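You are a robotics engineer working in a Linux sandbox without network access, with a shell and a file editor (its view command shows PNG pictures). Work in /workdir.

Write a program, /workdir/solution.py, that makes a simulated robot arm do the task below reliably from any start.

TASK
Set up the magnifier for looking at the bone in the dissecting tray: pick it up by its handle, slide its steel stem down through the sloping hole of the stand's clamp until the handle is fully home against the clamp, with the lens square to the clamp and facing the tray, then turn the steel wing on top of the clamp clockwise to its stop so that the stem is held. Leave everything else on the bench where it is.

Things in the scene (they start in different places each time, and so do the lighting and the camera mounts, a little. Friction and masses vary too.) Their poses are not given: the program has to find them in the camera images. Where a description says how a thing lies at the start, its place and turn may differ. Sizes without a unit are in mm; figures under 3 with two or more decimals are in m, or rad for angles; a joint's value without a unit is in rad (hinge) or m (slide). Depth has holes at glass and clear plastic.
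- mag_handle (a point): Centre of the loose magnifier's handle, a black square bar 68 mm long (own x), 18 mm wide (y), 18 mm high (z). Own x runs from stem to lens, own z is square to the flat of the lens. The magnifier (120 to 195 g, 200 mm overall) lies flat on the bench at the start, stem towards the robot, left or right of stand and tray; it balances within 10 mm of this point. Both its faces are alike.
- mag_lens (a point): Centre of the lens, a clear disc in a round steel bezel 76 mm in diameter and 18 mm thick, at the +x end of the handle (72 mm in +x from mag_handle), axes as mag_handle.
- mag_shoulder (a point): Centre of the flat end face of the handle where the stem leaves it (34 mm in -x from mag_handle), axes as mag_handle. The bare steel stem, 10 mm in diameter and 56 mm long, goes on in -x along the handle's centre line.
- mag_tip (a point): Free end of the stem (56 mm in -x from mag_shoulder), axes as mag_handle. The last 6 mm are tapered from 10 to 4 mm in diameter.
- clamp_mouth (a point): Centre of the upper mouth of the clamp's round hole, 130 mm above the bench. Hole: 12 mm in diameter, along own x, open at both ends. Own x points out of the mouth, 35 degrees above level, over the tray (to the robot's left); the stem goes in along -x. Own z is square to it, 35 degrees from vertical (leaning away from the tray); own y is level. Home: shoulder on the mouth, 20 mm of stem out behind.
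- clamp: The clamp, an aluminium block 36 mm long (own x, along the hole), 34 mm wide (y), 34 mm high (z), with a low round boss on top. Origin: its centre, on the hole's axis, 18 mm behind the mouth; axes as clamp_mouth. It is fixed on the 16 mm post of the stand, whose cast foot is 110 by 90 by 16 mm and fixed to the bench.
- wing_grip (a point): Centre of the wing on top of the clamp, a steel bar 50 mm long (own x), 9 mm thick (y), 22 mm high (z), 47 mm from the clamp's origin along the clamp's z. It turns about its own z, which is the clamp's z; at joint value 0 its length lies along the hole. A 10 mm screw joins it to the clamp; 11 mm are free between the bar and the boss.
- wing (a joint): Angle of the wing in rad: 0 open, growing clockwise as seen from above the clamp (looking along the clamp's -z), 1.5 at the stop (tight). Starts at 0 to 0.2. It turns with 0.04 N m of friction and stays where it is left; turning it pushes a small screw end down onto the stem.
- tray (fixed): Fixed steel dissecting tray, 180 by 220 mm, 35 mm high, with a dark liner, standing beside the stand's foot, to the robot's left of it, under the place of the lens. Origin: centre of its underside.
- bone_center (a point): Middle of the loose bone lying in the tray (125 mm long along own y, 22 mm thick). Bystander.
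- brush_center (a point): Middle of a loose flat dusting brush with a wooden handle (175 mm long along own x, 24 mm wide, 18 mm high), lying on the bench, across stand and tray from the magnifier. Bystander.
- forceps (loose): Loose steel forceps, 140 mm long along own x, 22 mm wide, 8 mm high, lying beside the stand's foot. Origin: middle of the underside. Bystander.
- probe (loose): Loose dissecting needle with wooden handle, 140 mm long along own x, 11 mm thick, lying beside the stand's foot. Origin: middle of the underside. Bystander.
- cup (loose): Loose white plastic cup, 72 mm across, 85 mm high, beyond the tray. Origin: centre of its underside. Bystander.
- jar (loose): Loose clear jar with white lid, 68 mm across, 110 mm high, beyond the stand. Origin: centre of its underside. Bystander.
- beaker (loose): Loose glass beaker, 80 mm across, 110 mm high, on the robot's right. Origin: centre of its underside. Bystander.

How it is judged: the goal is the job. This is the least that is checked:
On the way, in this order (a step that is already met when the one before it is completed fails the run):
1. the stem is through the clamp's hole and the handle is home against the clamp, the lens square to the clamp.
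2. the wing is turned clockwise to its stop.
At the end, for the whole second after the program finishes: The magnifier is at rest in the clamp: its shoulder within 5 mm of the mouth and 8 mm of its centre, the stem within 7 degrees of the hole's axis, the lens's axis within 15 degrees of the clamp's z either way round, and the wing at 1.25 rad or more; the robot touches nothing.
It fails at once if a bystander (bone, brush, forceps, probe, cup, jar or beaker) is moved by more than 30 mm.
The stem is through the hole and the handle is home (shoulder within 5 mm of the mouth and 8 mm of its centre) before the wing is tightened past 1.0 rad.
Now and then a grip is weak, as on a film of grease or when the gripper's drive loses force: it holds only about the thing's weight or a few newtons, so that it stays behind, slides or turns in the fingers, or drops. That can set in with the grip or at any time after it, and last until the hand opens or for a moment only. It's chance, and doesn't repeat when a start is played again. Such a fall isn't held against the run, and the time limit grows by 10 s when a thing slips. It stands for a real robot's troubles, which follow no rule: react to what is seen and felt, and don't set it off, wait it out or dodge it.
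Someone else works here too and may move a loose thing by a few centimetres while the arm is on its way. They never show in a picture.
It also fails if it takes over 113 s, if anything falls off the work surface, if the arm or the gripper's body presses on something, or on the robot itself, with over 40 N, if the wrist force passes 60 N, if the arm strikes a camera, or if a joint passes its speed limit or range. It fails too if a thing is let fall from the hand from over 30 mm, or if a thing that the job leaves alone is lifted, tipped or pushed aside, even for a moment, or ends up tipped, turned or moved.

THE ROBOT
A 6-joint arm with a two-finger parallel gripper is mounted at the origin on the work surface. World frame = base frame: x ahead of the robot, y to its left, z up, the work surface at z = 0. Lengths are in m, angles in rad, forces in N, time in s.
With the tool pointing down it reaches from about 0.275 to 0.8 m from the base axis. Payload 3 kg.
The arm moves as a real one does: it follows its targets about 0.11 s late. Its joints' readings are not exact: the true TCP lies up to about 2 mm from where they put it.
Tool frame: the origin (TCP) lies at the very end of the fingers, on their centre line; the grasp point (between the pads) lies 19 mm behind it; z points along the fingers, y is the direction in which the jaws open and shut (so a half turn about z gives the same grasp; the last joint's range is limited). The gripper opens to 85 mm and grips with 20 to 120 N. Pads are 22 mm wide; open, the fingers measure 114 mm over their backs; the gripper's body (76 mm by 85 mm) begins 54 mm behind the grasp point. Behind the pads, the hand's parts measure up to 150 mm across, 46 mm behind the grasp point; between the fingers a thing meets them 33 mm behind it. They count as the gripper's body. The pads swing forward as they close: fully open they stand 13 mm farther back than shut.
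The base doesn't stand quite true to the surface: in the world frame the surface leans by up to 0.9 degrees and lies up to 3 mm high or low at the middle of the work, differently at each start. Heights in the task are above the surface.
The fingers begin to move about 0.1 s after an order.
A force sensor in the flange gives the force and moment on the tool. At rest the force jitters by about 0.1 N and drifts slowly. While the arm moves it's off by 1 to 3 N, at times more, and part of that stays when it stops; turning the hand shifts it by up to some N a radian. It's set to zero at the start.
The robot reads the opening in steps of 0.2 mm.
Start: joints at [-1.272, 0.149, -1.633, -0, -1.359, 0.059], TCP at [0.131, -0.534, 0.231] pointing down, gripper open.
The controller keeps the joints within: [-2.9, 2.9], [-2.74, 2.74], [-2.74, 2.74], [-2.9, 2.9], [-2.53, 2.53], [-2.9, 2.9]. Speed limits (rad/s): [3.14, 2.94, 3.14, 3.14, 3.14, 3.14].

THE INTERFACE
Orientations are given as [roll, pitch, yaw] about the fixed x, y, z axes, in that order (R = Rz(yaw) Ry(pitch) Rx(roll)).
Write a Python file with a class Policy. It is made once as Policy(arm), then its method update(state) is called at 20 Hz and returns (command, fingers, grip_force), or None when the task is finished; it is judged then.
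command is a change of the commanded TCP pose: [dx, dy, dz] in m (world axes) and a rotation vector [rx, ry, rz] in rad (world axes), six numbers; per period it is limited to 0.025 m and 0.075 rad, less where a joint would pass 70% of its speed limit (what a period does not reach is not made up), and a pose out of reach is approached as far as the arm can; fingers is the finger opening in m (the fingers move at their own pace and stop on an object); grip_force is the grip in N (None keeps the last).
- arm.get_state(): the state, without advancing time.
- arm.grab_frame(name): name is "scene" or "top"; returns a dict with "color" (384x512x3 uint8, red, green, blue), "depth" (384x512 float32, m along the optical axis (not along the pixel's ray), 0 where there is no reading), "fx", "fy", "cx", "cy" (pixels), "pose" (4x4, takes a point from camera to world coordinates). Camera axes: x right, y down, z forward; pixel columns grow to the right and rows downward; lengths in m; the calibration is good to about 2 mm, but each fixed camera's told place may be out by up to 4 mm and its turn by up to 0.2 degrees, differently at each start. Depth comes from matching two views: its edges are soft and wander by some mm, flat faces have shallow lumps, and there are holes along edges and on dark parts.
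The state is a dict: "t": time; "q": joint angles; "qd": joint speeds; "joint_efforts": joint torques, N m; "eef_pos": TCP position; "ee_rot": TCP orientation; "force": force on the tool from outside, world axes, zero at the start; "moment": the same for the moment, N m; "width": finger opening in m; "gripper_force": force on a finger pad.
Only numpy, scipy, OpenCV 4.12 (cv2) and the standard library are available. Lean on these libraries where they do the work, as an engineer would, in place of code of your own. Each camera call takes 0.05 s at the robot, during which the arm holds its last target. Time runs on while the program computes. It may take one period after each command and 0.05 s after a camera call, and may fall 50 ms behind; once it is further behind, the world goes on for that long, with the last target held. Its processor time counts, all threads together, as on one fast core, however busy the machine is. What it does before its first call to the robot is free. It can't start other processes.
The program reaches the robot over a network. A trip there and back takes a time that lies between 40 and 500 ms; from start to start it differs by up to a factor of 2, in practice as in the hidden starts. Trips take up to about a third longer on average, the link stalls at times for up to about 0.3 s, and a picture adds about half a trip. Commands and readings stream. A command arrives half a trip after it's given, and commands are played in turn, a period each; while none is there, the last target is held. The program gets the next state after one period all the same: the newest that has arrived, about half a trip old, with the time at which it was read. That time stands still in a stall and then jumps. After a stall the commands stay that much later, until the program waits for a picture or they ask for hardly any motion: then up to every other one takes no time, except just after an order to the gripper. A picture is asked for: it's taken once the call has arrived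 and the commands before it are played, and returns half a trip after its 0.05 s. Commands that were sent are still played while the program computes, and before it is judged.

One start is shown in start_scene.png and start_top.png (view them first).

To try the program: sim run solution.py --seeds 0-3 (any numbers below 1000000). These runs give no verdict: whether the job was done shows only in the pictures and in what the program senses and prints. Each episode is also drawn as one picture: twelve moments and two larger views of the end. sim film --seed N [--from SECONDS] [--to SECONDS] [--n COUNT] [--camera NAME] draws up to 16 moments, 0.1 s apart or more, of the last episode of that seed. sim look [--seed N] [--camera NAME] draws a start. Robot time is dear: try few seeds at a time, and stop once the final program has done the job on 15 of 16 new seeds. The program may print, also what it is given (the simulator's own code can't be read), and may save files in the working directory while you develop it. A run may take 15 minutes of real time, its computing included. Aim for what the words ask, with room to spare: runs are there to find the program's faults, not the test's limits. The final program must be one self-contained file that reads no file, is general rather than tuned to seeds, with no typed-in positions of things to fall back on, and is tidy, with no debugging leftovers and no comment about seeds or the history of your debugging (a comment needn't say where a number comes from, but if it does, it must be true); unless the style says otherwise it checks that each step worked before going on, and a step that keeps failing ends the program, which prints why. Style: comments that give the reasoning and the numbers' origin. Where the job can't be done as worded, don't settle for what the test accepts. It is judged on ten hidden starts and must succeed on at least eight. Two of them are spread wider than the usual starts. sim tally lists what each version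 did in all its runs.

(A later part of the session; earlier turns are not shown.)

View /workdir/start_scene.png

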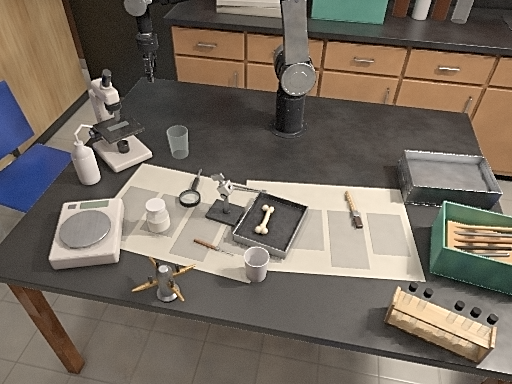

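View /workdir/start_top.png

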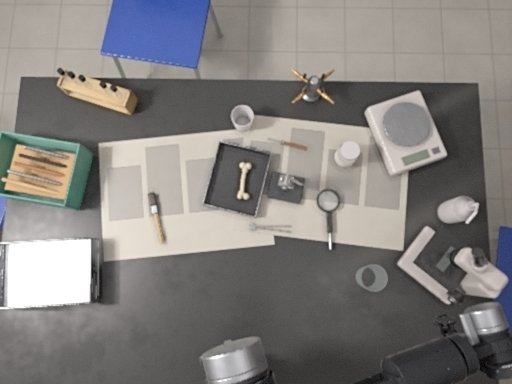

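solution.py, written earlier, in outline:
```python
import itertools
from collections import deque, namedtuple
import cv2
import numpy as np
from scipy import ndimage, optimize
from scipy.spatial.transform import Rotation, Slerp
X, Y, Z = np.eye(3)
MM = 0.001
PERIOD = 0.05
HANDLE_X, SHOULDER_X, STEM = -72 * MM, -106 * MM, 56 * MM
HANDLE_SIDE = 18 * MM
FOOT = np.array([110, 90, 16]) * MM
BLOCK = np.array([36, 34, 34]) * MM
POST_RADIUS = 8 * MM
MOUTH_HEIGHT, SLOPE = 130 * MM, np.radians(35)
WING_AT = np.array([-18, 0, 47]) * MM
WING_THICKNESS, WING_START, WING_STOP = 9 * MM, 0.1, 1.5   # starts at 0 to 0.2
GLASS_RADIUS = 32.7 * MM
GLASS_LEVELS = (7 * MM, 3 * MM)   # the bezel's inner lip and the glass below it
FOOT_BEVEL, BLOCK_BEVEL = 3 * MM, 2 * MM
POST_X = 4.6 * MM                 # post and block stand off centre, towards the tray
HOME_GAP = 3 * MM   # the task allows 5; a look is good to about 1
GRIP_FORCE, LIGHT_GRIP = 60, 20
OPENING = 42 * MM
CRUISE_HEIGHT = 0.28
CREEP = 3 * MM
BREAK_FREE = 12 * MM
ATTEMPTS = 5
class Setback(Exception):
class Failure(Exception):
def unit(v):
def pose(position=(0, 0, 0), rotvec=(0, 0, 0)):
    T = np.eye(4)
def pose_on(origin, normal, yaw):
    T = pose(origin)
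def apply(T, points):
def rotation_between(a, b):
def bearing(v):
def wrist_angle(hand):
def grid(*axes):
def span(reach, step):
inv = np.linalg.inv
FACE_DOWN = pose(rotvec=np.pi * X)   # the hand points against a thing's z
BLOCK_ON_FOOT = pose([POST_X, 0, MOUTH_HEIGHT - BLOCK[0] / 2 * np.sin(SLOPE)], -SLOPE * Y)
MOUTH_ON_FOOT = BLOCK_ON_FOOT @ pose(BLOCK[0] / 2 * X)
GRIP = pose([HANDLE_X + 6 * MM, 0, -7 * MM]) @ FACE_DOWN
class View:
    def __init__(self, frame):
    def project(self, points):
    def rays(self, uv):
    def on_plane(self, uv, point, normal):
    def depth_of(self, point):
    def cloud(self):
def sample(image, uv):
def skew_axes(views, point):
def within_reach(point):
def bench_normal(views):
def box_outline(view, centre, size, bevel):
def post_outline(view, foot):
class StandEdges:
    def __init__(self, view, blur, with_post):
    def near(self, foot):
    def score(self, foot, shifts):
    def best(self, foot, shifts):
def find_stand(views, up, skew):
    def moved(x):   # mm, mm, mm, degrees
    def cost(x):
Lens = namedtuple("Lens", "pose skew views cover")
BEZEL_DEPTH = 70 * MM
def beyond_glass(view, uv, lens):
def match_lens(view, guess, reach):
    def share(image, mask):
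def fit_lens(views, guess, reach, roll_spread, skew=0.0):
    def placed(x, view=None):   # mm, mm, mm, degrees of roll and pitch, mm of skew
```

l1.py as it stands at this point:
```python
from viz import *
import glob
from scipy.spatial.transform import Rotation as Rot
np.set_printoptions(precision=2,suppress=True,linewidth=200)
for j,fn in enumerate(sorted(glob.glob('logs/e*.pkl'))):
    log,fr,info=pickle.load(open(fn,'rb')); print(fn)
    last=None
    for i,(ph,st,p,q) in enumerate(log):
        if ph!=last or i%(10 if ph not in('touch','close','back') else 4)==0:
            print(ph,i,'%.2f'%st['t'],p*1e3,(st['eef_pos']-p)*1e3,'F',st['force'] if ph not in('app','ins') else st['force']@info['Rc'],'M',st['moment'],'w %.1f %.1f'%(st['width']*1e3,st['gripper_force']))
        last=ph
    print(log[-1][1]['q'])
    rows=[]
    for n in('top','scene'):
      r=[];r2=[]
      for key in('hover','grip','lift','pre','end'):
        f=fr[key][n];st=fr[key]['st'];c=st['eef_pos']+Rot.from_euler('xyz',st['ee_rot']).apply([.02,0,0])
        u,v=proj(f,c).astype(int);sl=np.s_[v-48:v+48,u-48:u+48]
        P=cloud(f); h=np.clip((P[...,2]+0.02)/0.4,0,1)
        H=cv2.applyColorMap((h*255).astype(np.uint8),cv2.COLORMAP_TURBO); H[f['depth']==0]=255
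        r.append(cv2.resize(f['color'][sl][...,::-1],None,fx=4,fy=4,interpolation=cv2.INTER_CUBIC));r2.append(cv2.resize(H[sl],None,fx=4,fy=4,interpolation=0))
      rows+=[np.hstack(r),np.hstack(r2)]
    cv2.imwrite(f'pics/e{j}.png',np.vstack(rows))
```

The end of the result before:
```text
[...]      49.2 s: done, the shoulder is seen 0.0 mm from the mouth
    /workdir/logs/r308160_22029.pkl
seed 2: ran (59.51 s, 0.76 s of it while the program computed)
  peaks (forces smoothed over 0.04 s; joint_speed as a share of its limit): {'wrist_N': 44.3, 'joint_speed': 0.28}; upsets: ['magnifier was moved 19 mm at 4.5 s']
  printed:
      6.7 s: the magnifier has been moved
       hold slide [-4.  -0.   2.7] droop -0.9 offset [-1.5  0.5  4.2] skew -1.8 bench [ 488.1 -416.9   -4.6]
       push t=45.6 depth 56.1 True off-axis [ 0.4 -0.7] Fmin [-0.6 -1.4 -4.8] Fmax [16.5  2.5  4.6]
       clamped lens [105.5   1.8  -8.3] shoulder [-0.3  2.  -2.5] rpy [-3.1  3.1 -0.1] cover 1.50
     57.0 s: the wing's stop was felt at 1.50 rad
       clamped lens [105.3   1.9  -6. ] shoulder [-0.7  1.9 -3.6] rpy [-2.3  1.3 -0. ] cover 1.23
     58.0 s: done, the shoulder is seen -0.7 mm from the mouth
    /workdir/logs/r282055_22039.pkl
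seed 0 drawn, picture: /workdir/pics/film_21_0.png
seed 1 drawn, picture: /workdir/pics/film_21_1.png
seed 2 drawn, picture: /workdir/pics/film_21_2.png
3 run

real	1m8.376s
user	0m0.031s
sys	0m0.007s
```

View /workdir/pics/film_21_1.png

```bash
cd /workdir; cat > l2.py <<'E'
from solution import *
import pickle,sys
np.set_printoptions(precision=2,suppress=True,linewidth=220)
d=pickle.load(open(sys.argv[1],'rb'));pat=sys.argv[2].split(',') if len(sys.argv)>2 else None;step=int(sys.argv[3]) if len(sys.argv)>3 else 3
M=d['mouth'];last=None
if not pat:
    for ph,g in itertools.groupby(d['log'],key=lambda l:l[0].replace('/step','')):
        g=list(g);print(f"{g[0][1]['t']:6.2f} {ph:55s} Fmax {max(np.linalg.norm(l[1]['force']) for l in g):.1f} w {g[-1][1]['width']*1e3:.1f} gf {g[-1][1]['gripper_force']:.1f} q {g[-1][1]['q']}")
else:
  for i,(ph,st,T) in enumerate(d['log']):
    if any(p in ph for p in pat) and i%step==0:
        H=pose(st['eef_pos'],Rotation.from_euler('xyz',st['ee_rot']).as_rotvec());B=np.eye(4) if 'pick' in ph else M
        print(f"{st['t']:6.2f} {ph.replace('/step','')[-24:]:24s}",(inv(B)@H)[:3,3]*1e3,(H-T)[:3,3]@B[:3,:3]*1e3,'a %.3f'%-bearing((inv(M)@H)[:,0]),'F',st['force']@B[:3,:3],'M',st['moment']@B[:3,:3],'w %.1f %.1f'%(st['width']*1e3,st['gripper_force']))
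E
python3 l2.py logs/r308160_22029.pkl; python3 l2.py logs/r308160_22029.pkl push,let_go,tighten 4
```

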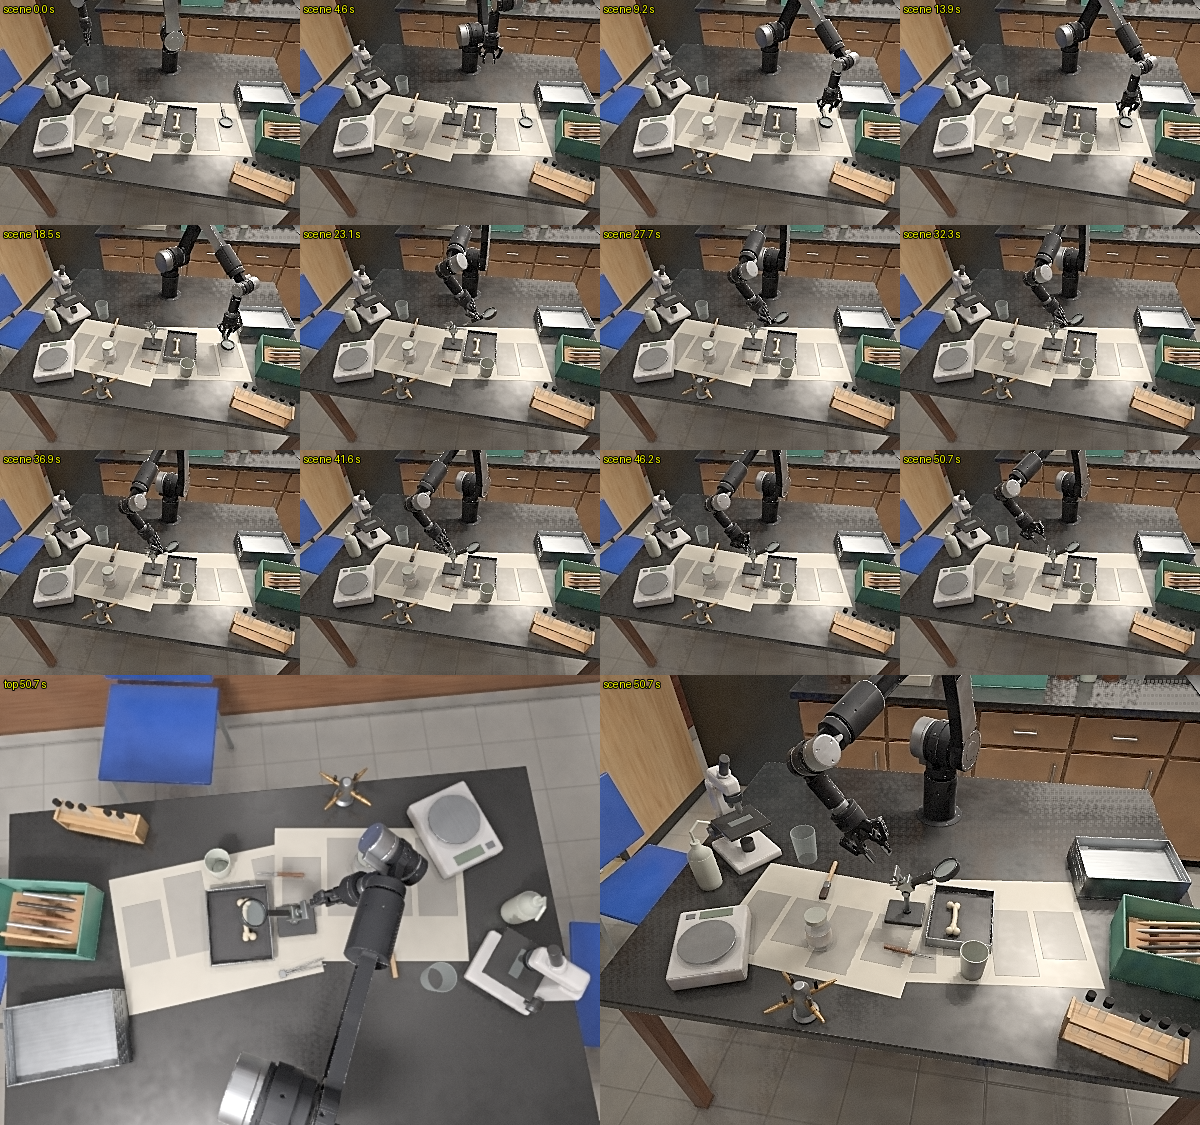

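```text
  0.00 mount/move                                              Fmax 3.9 w 42.0 gf 0.0 q [-0.92 -0.32 -1.98  0.   -1.47 -0.32]
  2.50 mount/pick/travel/go/move                               Fmax 6.8 w 42.0 gf 0.0 q [ 0.77  0.34 -1.71  0.   -1.1   0.62]
  6.15 mount/pick/travel/go/wait                               Fmax 6.3 w 42.0 gf 0.0 q [ 0.77  0.42 -1.73  0.01 -0.99  0.62]
  6.90 mount/pick/descend                                      Fmax 6.7 w 42.0 gf 2.3 q [ 0.77  0.47 -1.74  0.01 -0.94  0.62]
 14.52 mount/pick/go/move                                      Fmax 18.2 w 42.0 gf 0.0 q [ 0.77  0.46 -1.74  0.01 -0.95  0.62]
 15.72 mount/pick/go/wait                                      Fmax 5.6 w 42.0 gf 0.0 q [ 0.77  0.46 -1.74  0.01 -0.95  0.62]
 16.52 mount/pick/close/wait                                   Fmax 7.1 w 16.4 gf 61.1 q [ 0.77  0.46 -1.74  0.01 -0.95  0.62]
 17.32 mount/pick/go/move                                      Fmax 6.0 w 16.4 gf 61.0 q [ 0.77  0.45 -1.74  0.01 -0.97  0.62]
 18.22 mount/pick/go/wait                                      Fmax 5.4 w 16.4 gf 61.0 q [ 0.77  0.43 -1.74  0.01 -0.98  0.62]
 18.42 mount/insert/travel/go/move                             Fmax 8.1 w 16.4 gf 61.0 q [-0.1   0.19 -1.66  0.62 -1.41 -1.83]
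 23.08 mount/insert/travel/go/wait                             Fmax 6.6 w 16.4 gf 61.0 q [-0.14  0.23 -1.68  0.62 -1.38 -1.88]
 23.98 mount/insert/go/move                                    Fmax 6.3 w 16.4 gf 61.0 q [-0.16  0.25 -1.68  0.61 -1.38 -1.9 ]
 26.04 mount/insert/go/wait                                    Fmax 5.9 w 16.4 gf 61.0 q [-0.17  0.25 -1.68  0.61 -1.38 -1.91]
 26.19 mount/insert/push/push                                  Fmax 20.7 w 16.4 gf 61.4 q [-0.26  0.33 -1.67  0.6  -1.38 -2.02]
 37.09 mount/let_go/open/wait                                  Fmax 20.6 w 35.9 gf 0.0 q [-0.26  0.33 -1.66  0.6  -1.38 -2.02]
 37.64 mount/let_go/go/move                                    Fmax 7.2 w 42.0 gf 0.0 q [-0.37  0.34 -1.56  0.56 -1.52 -1.99]
 39.19 mount/let_go/go/wait                                    Fmax 6.3 w 42.0 gf 0.0 q [-0.4   0.37 -1.55  0.55 -1.52 -1.98]
 39.59 tighten/go/move                                         Fmax 6.6 w 42.0 gf 0.0 q [-0.38  0.37 -1.58  0.56 -1.47 -1.99]
 41.46 tighten/go/wait                                         Fmax 6.2 w 42.0 gf 0.0 q [-0.37  0.38 -1.59  0.56 -1.46 -1.99]
 41.71 tighten/close/wait                                      Fmax 11.1 w 8.6 gf 26.6 q [-0.37  0.38 -1.59  0.57 -1.45 -1.99]
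 42.56 tighten/turn_wing                                       Fmax 45.2 w 8.6 gf 32.6 q [-0.37  0.38 -1.59  0.57 -1.45 -0.58]
 46.51 tighten/open/wait                                       Fmax 44.7 w 35.5 gf 0.0 q [-0.37  0.38 -1.59  0.57 -1.45 -0.58]
 47.11 tighten/go/move                                         Fmax 4.3 w 42.0 gf 0.0 q [-0.41  0.37 -1.52  0.55 -1.54 -0.57]
 48.16 tighten/go/wait                                         Fmax 3.9 w 42.0 gf 0.0 q [-0.43  0.37 -1.49  0.55 -1.57 -0.57]
 48.36                                                         Fmax 3.3 w 42.0 gf 0.0 q [-0.43  0.37 -1.49  0.55 -1.57 -0.57]
 26.34 mount/insert/push/push   [96.89 -1.28 -3.08] [0.44 0.08 0.17] a 0.001 F [ 3.97  2.55 -2.98] M [0.01 0.53 0.08] w 16.4 61.0
 26.54 mount/insert/push/push   [97.09 -1.37 -2.79] [ 1.36 -0.01  0.47] a 0.000 F [ 3.27  2.94 -3.05] M [0.02 0.52 0.08] w 16.4 61.0
 26.74 mount/insert/push/push   [97.16 -1.43 -2.68] [ 2.15 -0.06  0.58] a -0.001 F [ 3.24  2.87 -2.65] M [0.02 0.51 0.08] w 16.4 61.0
 26.94 mount/insert/push/push   [95.74 -1.43 -2.76] [ 1.44 -0.06  0.49] a 0.000 F [ 3.28  3.26 -3.03] M [0.02 0.53 0.08] w 16.4 61.0
 27.14 mount/insert/push/push   [95.11 -1.43 -2.72] [ 1.54 -0.07  0.54] a 0.000 F [ 3.22  3.08 -2.73] M [0.02 0.53 0.07] w 16.4 61.0
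 27.34 mount/insert/push/push   [94.25 -1.33 -2.65] [1.4  0.03 0.61] a -0.000 F [ 3.66  2.83 -2.65] M [0.02 0.52 0.08] w 16.4 61.0
 27.54 mount/insert/push/push   [93.46 -1.27 -2.65] [1.32 0.09 0.61] a -0.000 F [ 3.74  2.93 -2.93] M [0.02 0.51 0.08] w 16.4 61.0
 27.74 mount/insert/push/push   [92.79 -1.27 -2.66] [1.38 0.1  0.6 ] a -0.000 F [ 4.18  3.46 -2.08] M [0.03 0.52 0.09] w 16.4 61.0
 27.94 mount/insert/push/push   [92.11 -1.25 -2.67] [1.42 0.11 0.59] a -0.000 F [ 4.47  3.08 -2.98] M [0.02 0.52 0.09] w 16.4 61.0
 28.14 mount/insert/push/push   [91.44 -1.24 -2.68] [1.46 0.12 0.57] a -0.000 F [ 3.92  2.57 -2.46] M [0.01 0.52 0.07] w 16.4 61.0
 28.34 mount/insert/push/push   [90.76 -1.23 -2.7 ] [1.51 0.14 0.56] a 0.000 F [ 3.66  2.18 -2.59] M [0.01 0.52 0.07] w 16.4 61.0
 28.54 mount/insert/push/push   [90.08 -1.21 -2.72] [1.55 0.15 0.54] a 0.000 F [ 3.17  2.92 -2.1 ] M [0.02 0.52 0.07] w 16.4 61.0
 28.74 mount/insert/push/push   [89.41 -1.2  -2.73] [1.6  0.17 0.52] a 0.000 F [ 3.66  2.87 -2.9 ] M [0.03 0.54 0.06] w 16.4 61.0
 28.94 mount/insert/push/push   [88.73 -1.18 -2.76] [1.64 0.18 0.5 ] a 0.000 F [ 3.66  2.54 -3.09] M [0.02 0.53 0.07] w 16.4 61.0
 29.14 mount/insert/push/push   [88.24 -1.61 -2.38] [ 1.86 -0.25  0.88] a -0.000 F [ 4.42  2.7  -3.63] M [0.09 0.45 0.04] w 16.4 61.0
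 29.34 mount/insert/push/push   [87.64 -1.6  -2.43] [ 1.99 -0.23  0.82] a -0.000 F [ 4.68  4.23 -3.52] M [ 0.18  0.32 -0.  ] w 16.4 60.9
 29.54 mount/insert/push/push   [86.99 -1.56 -2.48] [ 2.06 -0.19  0.78] a -0.000 F [ 5.77  4.19 -3.47] M [ 0.3   0.16 -0.06] w 16.4 60.9
 29.74 mount/insert/push/push   [86.35 -1.51 -2.53] [ 2.13 -0.16  0.73] a -0.000 F [ 6.12  5.57 -4.07] M [ 0.47 -0.05 -0.12] w 16.4 60.8
 29.94 mount/insert/push/push   [85.48 -1.47 -2.52] [ 2.8  -0.16  0.77] a 0.000 F [ 4.78  6.46 -4.62] M [ 0.62  0.2  -0.19] w 16.4 60.8
 30.14 mount/insert/push/push   [84.38 -1.29 -2.47] [ 3.5  -0.06  0.87] a -0.000 F [ 4.84  7.2  -4.73] M [ 0.65  0.13 -0.21] w 16.4 60.8
 30.34 mount/insert/push/push   [83.09 -1.25 -2.47] [ 4.01 -0.11  0.94] a -0.000 F [ 5.22  7.09 -5.52] M [ 0.68  0.13 -0.21] w 16.4 60.7
 30.54 mount/insert/push/push   [81.39 -1.2  -2.47] [ 4.11 -0.12  1.01] a -0.000 F [ 5.39  6.25 -5.34] M [ 0.69  0.12 -0.23] w 16.4 60.7
 30.74 mount/insert/push/push   [79.76 -1.14 -2.46] [ 4.28 -0.15  1.08] a -0.000 F [ 5.35  6.57 -5.61] M [ 0.68  0.15 -0.21] w 16.4 60.7
 30.94 mount/insert/push/push   [77.54 -1.24 -2.47] [ 3.86 -0.32  1.14] a -0.001 F [ 4.79  7.37 -5.85] M [ 0.84  0.07 -0.29] w 16.4 60.7
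 31.14 mount/insert/push/push   [75.87 -1.24 -2.53] [ 3.99 -0.43  1.15] a -0.001 F [ 4.8   8.03 -5.46] M [ 0.86  0.09 -0.29] w 16.4 60.7
 31.34 mount/insert/push/push   [74.18 -1.24 -2.58] [ 4.1  -0.55  1.17] a -0.001 F [ 4.42  8.14 -4.65] M [ 0.86  0.1  -0.28] w 16.4 60.7
 31.54 mount/insert/push/push   [72.51 -1.24 -2.6 ] [ 4.23 -0.67  1.2 ] a -0.001 F [ 4.53  7.74 -4.83] M [ 0.87  0.11 -0.27] w 16.4 60.7
 31.74 mount/insert/push/push   [70.82 -1.23 -2.61] [ 4.34 -0.8   1.26] a -0.001 F [ 5.07  8.24 -5.  ] M [ 0.86  0.1  -0.25] w 16.4 60.7
 31.94 mount/insert/push/push   [68.72 -1.11 -2.57] [ 4.03 -0.81  1.38] a -0.001 F [ 5.39  7.88 -5.96] M [ 0.85  0.11 -0.25] w 16.4 60.7
 32.14 mount/insert/push/push   [67.05 -1.1  -2.58] [ 4.17 -0.92  1.44] a -0.001 F [ 4.9   7.75 -5.55] M [ 0.84  0.12 -0.24] w 16.4 60.7
 32.34 mount/insert/push/push   [65.38 -1.09 -2.6 ] [ 4.3  -1.02  1.49] a -0.001 F [ 5.29  7.87 -5.3 ] M [ 0.85  0.12 -0.23] w 16.4 60.7
 32.54 mount/insert/push/push   [63.37 -1.   -2.59] [ 4.09 -1.06  1.57] a -0.001 F [ 5.18  7.97 -4.96] M [ 0.81  0.11 -0.21] w 16.4 60.7
 32.74 mount/insert/push/push   [61.54 -1.   -2.63] [ 4.06 -1.18  1.6 ] a -0.001 F [ 4.94  8.04 -4.55] M [ 0.83  0.11 -0.21] w 16.4 60.7
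 32.94 mount/insert/push/push   [59.55 -0.84 -2.97] [ 3.87 -1.13  1.31] a -0.001 F [ 5.13  5.45 -3.38] M [ 0.48  0.32 -0.1 ] w 16.4 60.9
 33.14 mount/insert/push/push   [57.68 -0.68 -3.15] [ 3.79 -0.98  1.13] a -0.001 F [ 3.66  4.52 -2.92] M [0.16 0.46 0.02] w 16.4 61.0
 33.34 mount/insert/push/push   [55.54 -0.24 -3.3 ] [ 3.45 -0.54  0.99] a -0.001 F [ 3.96  3.31 -1.98] M [0.01 0.52 0.07] w 16.4 61.0
 33.54 mount/insert/push/push   [53.86 -0.03 -3.56] [ 3.58 -0.32  0.72] a -0.000 F [ 4.5   3.83 -2.03] M [0.01 0.53 0.09] w 16.4 61.0
 33.74 mount/insert/push/push   [52.16  0.15 -3.75] [ 3.68 -0.14  0.54] a 0.000 F [ 4.19  3.25 -1.37] M [0.01 0.57 0.09] w 16.4 61.1
 33.94 mount/insert/push/push   [50.45  0.34 -3.93] [3.77 0.04 0.36] a 0.000 F [ 4.27  3.44 -0.71] M [0.   0.6  0.08] w 16.4 61.2
 34.14 mount/insert/push/push   [48.26  0.74 -4.07] [3.38 0.44 0.21] a 0.000 F [ 4.38  2.61 -0.01] M [0.01 0.62 0.07] w 16.4 61.2
 34.34 mount/insert/push/push   [46.55  0.93 -4.25] [ 3.46  0.64 -0.02] a 0.001 F [4.42 3.44 1.64] M [0.   0.63 0.09] w 16.4 61.4
 34.54 mount/insert/push/push   [44.83  1.14 -4.43] [ 3.55  0.84 -0.31] a 0.001 F [5.45 3.13 2.42] M [-0.01  0.66  0.09] w 16.4 61.5
 34.74 mount/insert/push/push   [43.14  1.32 -4.61] [ 3.38  1.03 -0.62] a 0.001 F [5.37 1.93 2.98] M [-0.24  0.63  0.18] w 16.4 61.7
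 34.94 mount/insert/push/push   [41.06  1.02 -4.16] [ 2.03  0.75 -0.28] a 0.001 F [4.44 3.06 1.44] M [0.04 0.61 0.06] w 16.4 61.5
 35.14 mount/insert/push/push   [39.71  0.58 -3.83] [1.39 0.32 0.02] a 0.001 F [ 5.12  3.2  -0.19] M [0.05 0.58 0.09] w 16.4 61.4
 35.34 mount/insert/push/push   [39.1   0.33 -3.58] [1.5  0.07 0.26] a 0.000 F [ 4.44  3.42 -1.  ] M [0.02 0.56 0.09] w 16.4 61.3
 35.54 mount/insert/push/push   [38.48  0.2  -3.43] [ 1.6  -0.07  0.41] a 0.000 F [ 4.12  3.68 -1.62] M [0.03 0.54 0.09] w 16.4 61.2
 35.74 mount/insert/push/push   [37.81  0.13 -3.36] [ 1.66 -0.13  0.48] a 0.000 F [ 4.15  3.81 -1.85] M [0.02 0.53 0.09] w 16.4 61.2
 35.94 mount/insert/push/push   [36.88  0.22 -3.27] [ 1.44 -0.05  0.57] a -0.000 F [ 4.75  3.5  -1.65] M [0.02 0.53 0.08] w 16.4 61.1
 36.14 mount/insert/push/push   [36.21  0.27 -3.27] [1.49 0.   0.57] a -0.000 F [ 7.86  4.59 -1.56] M [ 0.18 -0.15  0.06] w 16.4 61.1
 36.34 mount/insert/push/push   [36.15  0.15 -3.3 ] [ 1.6  -0.13  0.52] a -0.001 F [14.04  5.93 -0.58] M [ 0.45 -1.29  0.02] w 16.4 61.2
 36.54 mount/insert/push/push   [36.11  0.03 -3.37] [ 1.56 -0.33  0.42] a -0.002 F [18.66  7.08  0.12] M [ 0.64 -2.15 -0.02] w 16.4 61.3
 36.74 mount/insert/push/push   [36.1   0.   -3.39] [ 1.55 -0.45  0.33] a -0.002 F [19.01  7.08  0.43] M [ 0.73 -2.29 -0.05] w 16.4 61.4
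 36.94 mount/insert/push/push   [36.1   0.   -3.39] [ 1.56 -0.55  0.27] a -0.002 F [19.32  7.49  0.4 ] M [ 0.73 -2.28 -0.05] w 16.4 61.4
 37.14 mount/let_go/open/wait   [36.1   0.   -3.39] [-0.  0. -0.] a -0.002 F [19.22  7.1   0.51] M [ 0.71 -2.3  -0.04] w 16.4 61.4
 37.34 mount/let_go/open/wait   [36.1   0.   -3.39] [-0.  0. -0.] a -0.002 F [19.28  7.15  0.19] M [ 0.74 -2.3  -0.07] w 16.4 61.4
 37.54 mount/let_go/open/wait   [35.73 -0.29 -2.88] [-0.38 -0.29  0.5 ] a -0.003 F [ 4.16  3.58 -1.48] M [0.03 0.4  0.09] w 28.5 0.0
 37.74 mount/let_go/go/move     [35.47 -0.42 -2.57] [-0.63 -0.42 -0.71] a -0.002 F [ 4.33  3.42 -1.59] M [0.03 0.37 0.08] w 42.0 0.0
 37.94 mount/let_go/go/move     [35.47 -0.42 -2.57] [ -0.6   -0.41 -14.68] a -0.002 F [ 4.55  3.46 -1.7 ] M [0.01 0.38 0.08] w 42.0 0.0
 38.14 mount/let_go/go/move     [35.92  0.29 -1.83] [ -0.09   0.32 -37.44] a -0.002 F [ 4.76  3.75 -1.65] M [0.02 0.38 0.1 ] w 42.0 0.0
 38.34 mount/let_go/go/move     [35.09  0.53  8.64] [  0.22   0.56 -49.88] a -0.001 F [ 3.74  2.95 -1.78] M [0.01 0.39 0.08] w 42.0 0.0
 38.54 mount/let_go/go/move     [35.43 -0.07 33.84] [ 12.9   -0.03 -36.33] a -0.002 F [ 4.39  1.71 -2.22] M [0.02 0.39 0.06] w 42.0 0.0
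 38.74 mount/let_go/go/move     [34.83 -0.34 58.06] [ 35.06  -0.33 -12.98] a -0.003 F [ 4.52  3.26 -1.39] M [0.02 0.36 0.08] w 42.0 0.0
 38.94 mount/let_go/go/move     [25.49 -0.98 74.09] [41.18 -0.98  3.08] a 0.015 F [ 5.52  3.92 -1.36] M [0.02 0.34 0.07] w 42.0 0.0
 39.14 mount/let_go/go/move     [ 2.03  0.17 73.01] [20.03  0.17  2.01] a 0.062 F [ 4.64  3.63 -1.24] M [0.02 0.38 0.08] w 42.0 0.0
 39.34 mount/let_go/go/wait     [-14.65   1.12  71.45] [3.35 1.12 0.45] a 0.095 F [ 4.88  3.03 -1.71] M [0.01 0.41 0.09] w 42.0 0.0
 39.54 mount/let_go/go/wait     [-17.34   1.04  71.66] [0.66 1.04 0.66] a 0.100 F [ 5.05  3.42 -1.31] M [0.02 0.37 0.08] w 42.0 0.0
 40.61 tighten/go/move          [-17.95  -0.02  71.68] [ 0.05 -0.02  2.41] a 0.100 F [ 4.9   3.6  -1.45] M [0.02 0.37 0.1 ] w 42.0 0.0
 40.81 tighten/go/move          [-17.96  -0.03  71.68] [ 0.04 -0.03 11.23] a 0.100 F [ 5.03  3.52 -1.57] M [0.01 0.37 0.1 ] w 42.0 0.0
 41.01 tighten/go/move          [-18.49  -0.96  71.68] [-0.49 -0.96 23.07] a 0.100 F [ 5.08  2.84 -1.73] M [0.02 0.37 0.08] w 42.0 0.0
 41.21 tighten/go/move          [-20.95  -1.94  66.28] [-2.95 -1.94 25.87] a 0.103 F [ 4.32  2.77 -0.31] M [0.01 0.37 0.08] w 42.0 0.0
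 41.41 tighten/go/move          [-20.26   0.2   51.31] [-2.26  0.2  12.31] a 0.102 F [ 4.82  3.67 -0.65] M [0.01 0.35 0.08] w 42.0 0.0
 41.61 tighten/go/wait          [-18.45   0.07  41.72] [-0.45  0.07  2.72] a 0.100 F [ 4.17  2.86 -1.16] M [0.02 0.36 0.07] w 42.0 0.0
 41.81 tighten/close/wait       [-17.99  -0.07  39.76] [ 0.01 -0.07  0.76] a 0.100 F [ 4.58  3.16 -0.17] M [0.01 0.36 0.08] w 42.0 0.0
 42.01 tighten/close/wait       [-17.92  -0.1   39.66] [ 0.08 -0.1   0.66] a 0.100 F [ 4.52  2.91 -0.43] M [0.01 0.35 0.08] w 42.0 0.0
 42.21 tighten/close/wait       [-17.89  -0.06  39.59] [ 0.11 -0.06  0.59] a 0.100 F [ 4.57  2.94 -0.47] M [0.01 0.36 0.09] w 22.5 0.0
 42.41 tighten/close/wait       [-17.87   0.04  39.61] [0.13 0.04 0.61] a 0.100 F [6.29 7.77 4.55] M [0.97 0.08 0.09] w 8.6 26.6
 42.61 tighten/turn_wing        [-17.88   0.04  39.6 ] [0.12 0.02 0.6 ] a 0.100 F [6.26 7.94 4.8 ] M [0.96 0.07 0.09] w 8.6 26.6
 42.81 tighten/turn_wing        [-17.87   0.04  39.6 ] [ 0.11 -0.02  0.6 ] a 0.100 F [5.92 7.6  4.6 ] M [0.95 0.08 0.1 ] w 8.6 26.6
 43.01 tighten/turn_wing        [-17.88  -0.01  39.61] [ 0.09 -0.09  0.61] a 0.144 F [5.37 5.02 3.62] M [0.43 0.19 0.12] w 8.6 26.5
 43.21 tighten/turn_wing        [-17.93  -0.17  39.62] [ 0.04 -0.25  0.62] a 0.240 F [6.02 1.7  2.22] M [-0.06  0.15  0.12] w 8.6 26.4
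 43.41 tighten/turn_wing        [-18.    -0.34  39.62] [-0.02 -0.41  0.62] a 0.340 F [ 5.74 -1.81  1.87] M [-0.64  0.22  0.12] w 8.6 26.3
 43.61 tighten/turn_wing        [-18.1   -0.55  39.62] [-0.13 -0.6   0.62] a 0.440 F [ 6.16 -1.48  1.99] M [-0.56 -0.    0.12] w 8.6 26.4
 43.81 tighten/turn_wing        [-18.14  -0.74  39.62] [-0.16 -0.73  0.62] a 0.540 F [ 2.33 -4.21  3.07] M [-0.76  0.79  0.13] w 8.6 26.3
 44.01 tighten/turn_wing        [-18.26  -0.93  39.62] [-0.25 -0.85  0.62] a 0.640 F [ 2.51 -2.37  3.13] M [-0.55  0.77  0.13] w 8.6 26.4
 44.21 tighten/turn_wing        [-18.37  -1.07  39.62] [-0.3  -0.88  0.62] a 0.740 F [ 0.2  -4.14  1.2 ] M [-0.9   1.23  0.14] w 8.6 26.2
 44.41 tighten/turn_wing        [-18.51  -1.26  39.62] [-0.34 -0.91  0.62] a 0.840 F [-1.21 -2.75  1.71] M [-0.59  1.37  0.14] w 8.6 26.3
 44.61 tighten/turn_wing        [-18.64  -1.38  39.62] [-0.27 -0.84  0.62] a 0.940 F [-4.41 -4.95  0.11] M [-0.78  1.98  0.15] w 8.6 26.2
 44.81 tighten/turn_wing        [-18.78  -1.51  39.63] [-0.13 -0.78  0.63] a 1.040 F [-6.9  -5.35  0.53] M [-0.59  2.42  0.16] w 8.6 26.2
 45.01 tighten/turn_wing        [-18.94  -1.64  39.62] [ 0.12 -0.69  0.62] a 1.140 F [-9.78 -3.07  1.59] M [-0.29  2.85  0.16] w 8.6 26.4
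 45.21 tighten/turn_wing        [-19.14  -1.69  39.54] [ 0.31 -0.52  0.54] a 1.240 F [-10.03  -5.26  11.75] M [-0.73  3.03  0.18] w 8.6 27.9
 45.41 tighten/turn_wing        [-19.36  -1.76  39.45] [ 0.55 -0.36  0.45] a 1.340 F [-9.53 -5.77 24.24] M [-0.62  2.86  0.21] w 8.6 29.6
 45.61 tighten/turn_wing        [-19.48  -1.78  39.41] [ 0.92 -0.1   0.41] a 1.403 F [-11.11  -6.27  30.45] M [-0.8   3.08  0.2 ] w 8.6 30.5
 45.81 tighten/turn_wing        [-19.58  -1.89  39.38] [ 1.3  -0.01  0.38] a 1.430 F [-9.18  0.26 33.94] M [0.46 2.6  0.2 ] w 8.6 31.1
 46.01 tighten/turn_wing        [-19.69  -2.    39.33] [ 1.5  -0.15  0.33] a 1.453 F [-5.89  7.73 38.59] M [1.76 1.99 0.19] w 8.6 31.9
 46.21 tighten/turn_wing        [-19.77  -2.09  39.28] [ 1.65 -0.41  0.28] a 1.477 F [-4.59 10.42 41.57] M [2.3  1.63 0.18] w 8.6 32.2
 46.41 tighten/turn_wing        [-19.82  -2.12  39.26] [ 1.82 -0.67  0.26] a 1.500 F [-3.74 11.83 43.4 ] M [2.6  1.67 0.19] w 8.6 32.4
 46.61 tighten/open/wait        [-19.84  -2.13  39.26] [-0.01 -0.    0.  ] a 1.523 F [-5.56 11.63 42.84] M [2.5  1.91 0.53] w 8.6 36.0
 46.81 tighten/open/wait        [-19.85  -2.13  39.27] [-0.01 -0.01  0.01] a 1.543 F [-5.34 10.38 42.78] M [2.49 2.01 0.81] w 8.6 43.3
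 47.01 tighten/open/wait        [-19.4   -2.11  38.53] [ 0.44  0.02 -0.73] a 1.515 F [ 3.17 -0.81 -1.41] M [0.   0.33 0.06] w 28.1 0.0
 47.21 tighten/go/move          [-19.43  -2.11  38.57] [ 0.4   0.01 -2.21] a 1.512 F [ 2.67 -0.99 -1.27] M [0.02 0.35 0.06] w 42.0 0.0
 47.41 tighten/go/move          [-19.43  -2.11  38.57] [  0.38  -0.04 -16.18] a 1.511 F [ 2.47 -1.   -1.18] M [0.02 0.36 0.05] w 42.0 0.0
 47.61 tighten/go/move          [-19.43  -2.11  38.57] [  0.35  -0.14 -39.69] a 1.511 F [ 2.31 -1.   -1.43] M [0.01 0.36 0.05] w 42.0 0.0
 47.81 tighten/go/move          [-18.55  -0.87  48.68] [  1.2    1.02 -51.42] a 1.512 F [ 3.3  -1.47 -1.31] M [-0.    0.35  0.06] w 42.0 0.0
 48.01 tighten/go/move          [-19.22  -2.28  76.42] [  0.52  -0.43 -32.49] a 1.511 F [ 3.42 -1.68 -0.32] M [0.01 0.36 0.06] w 42.0 0.0
 48.21 tighten/go/wait          [-19.61  -2.2   99.47] [ 0.13 -0.35 -9.79] a 1.511 F [ 2.61 -2.32 -1.67] M [0.03 0.37 0.04] w 42.0 0.0
```

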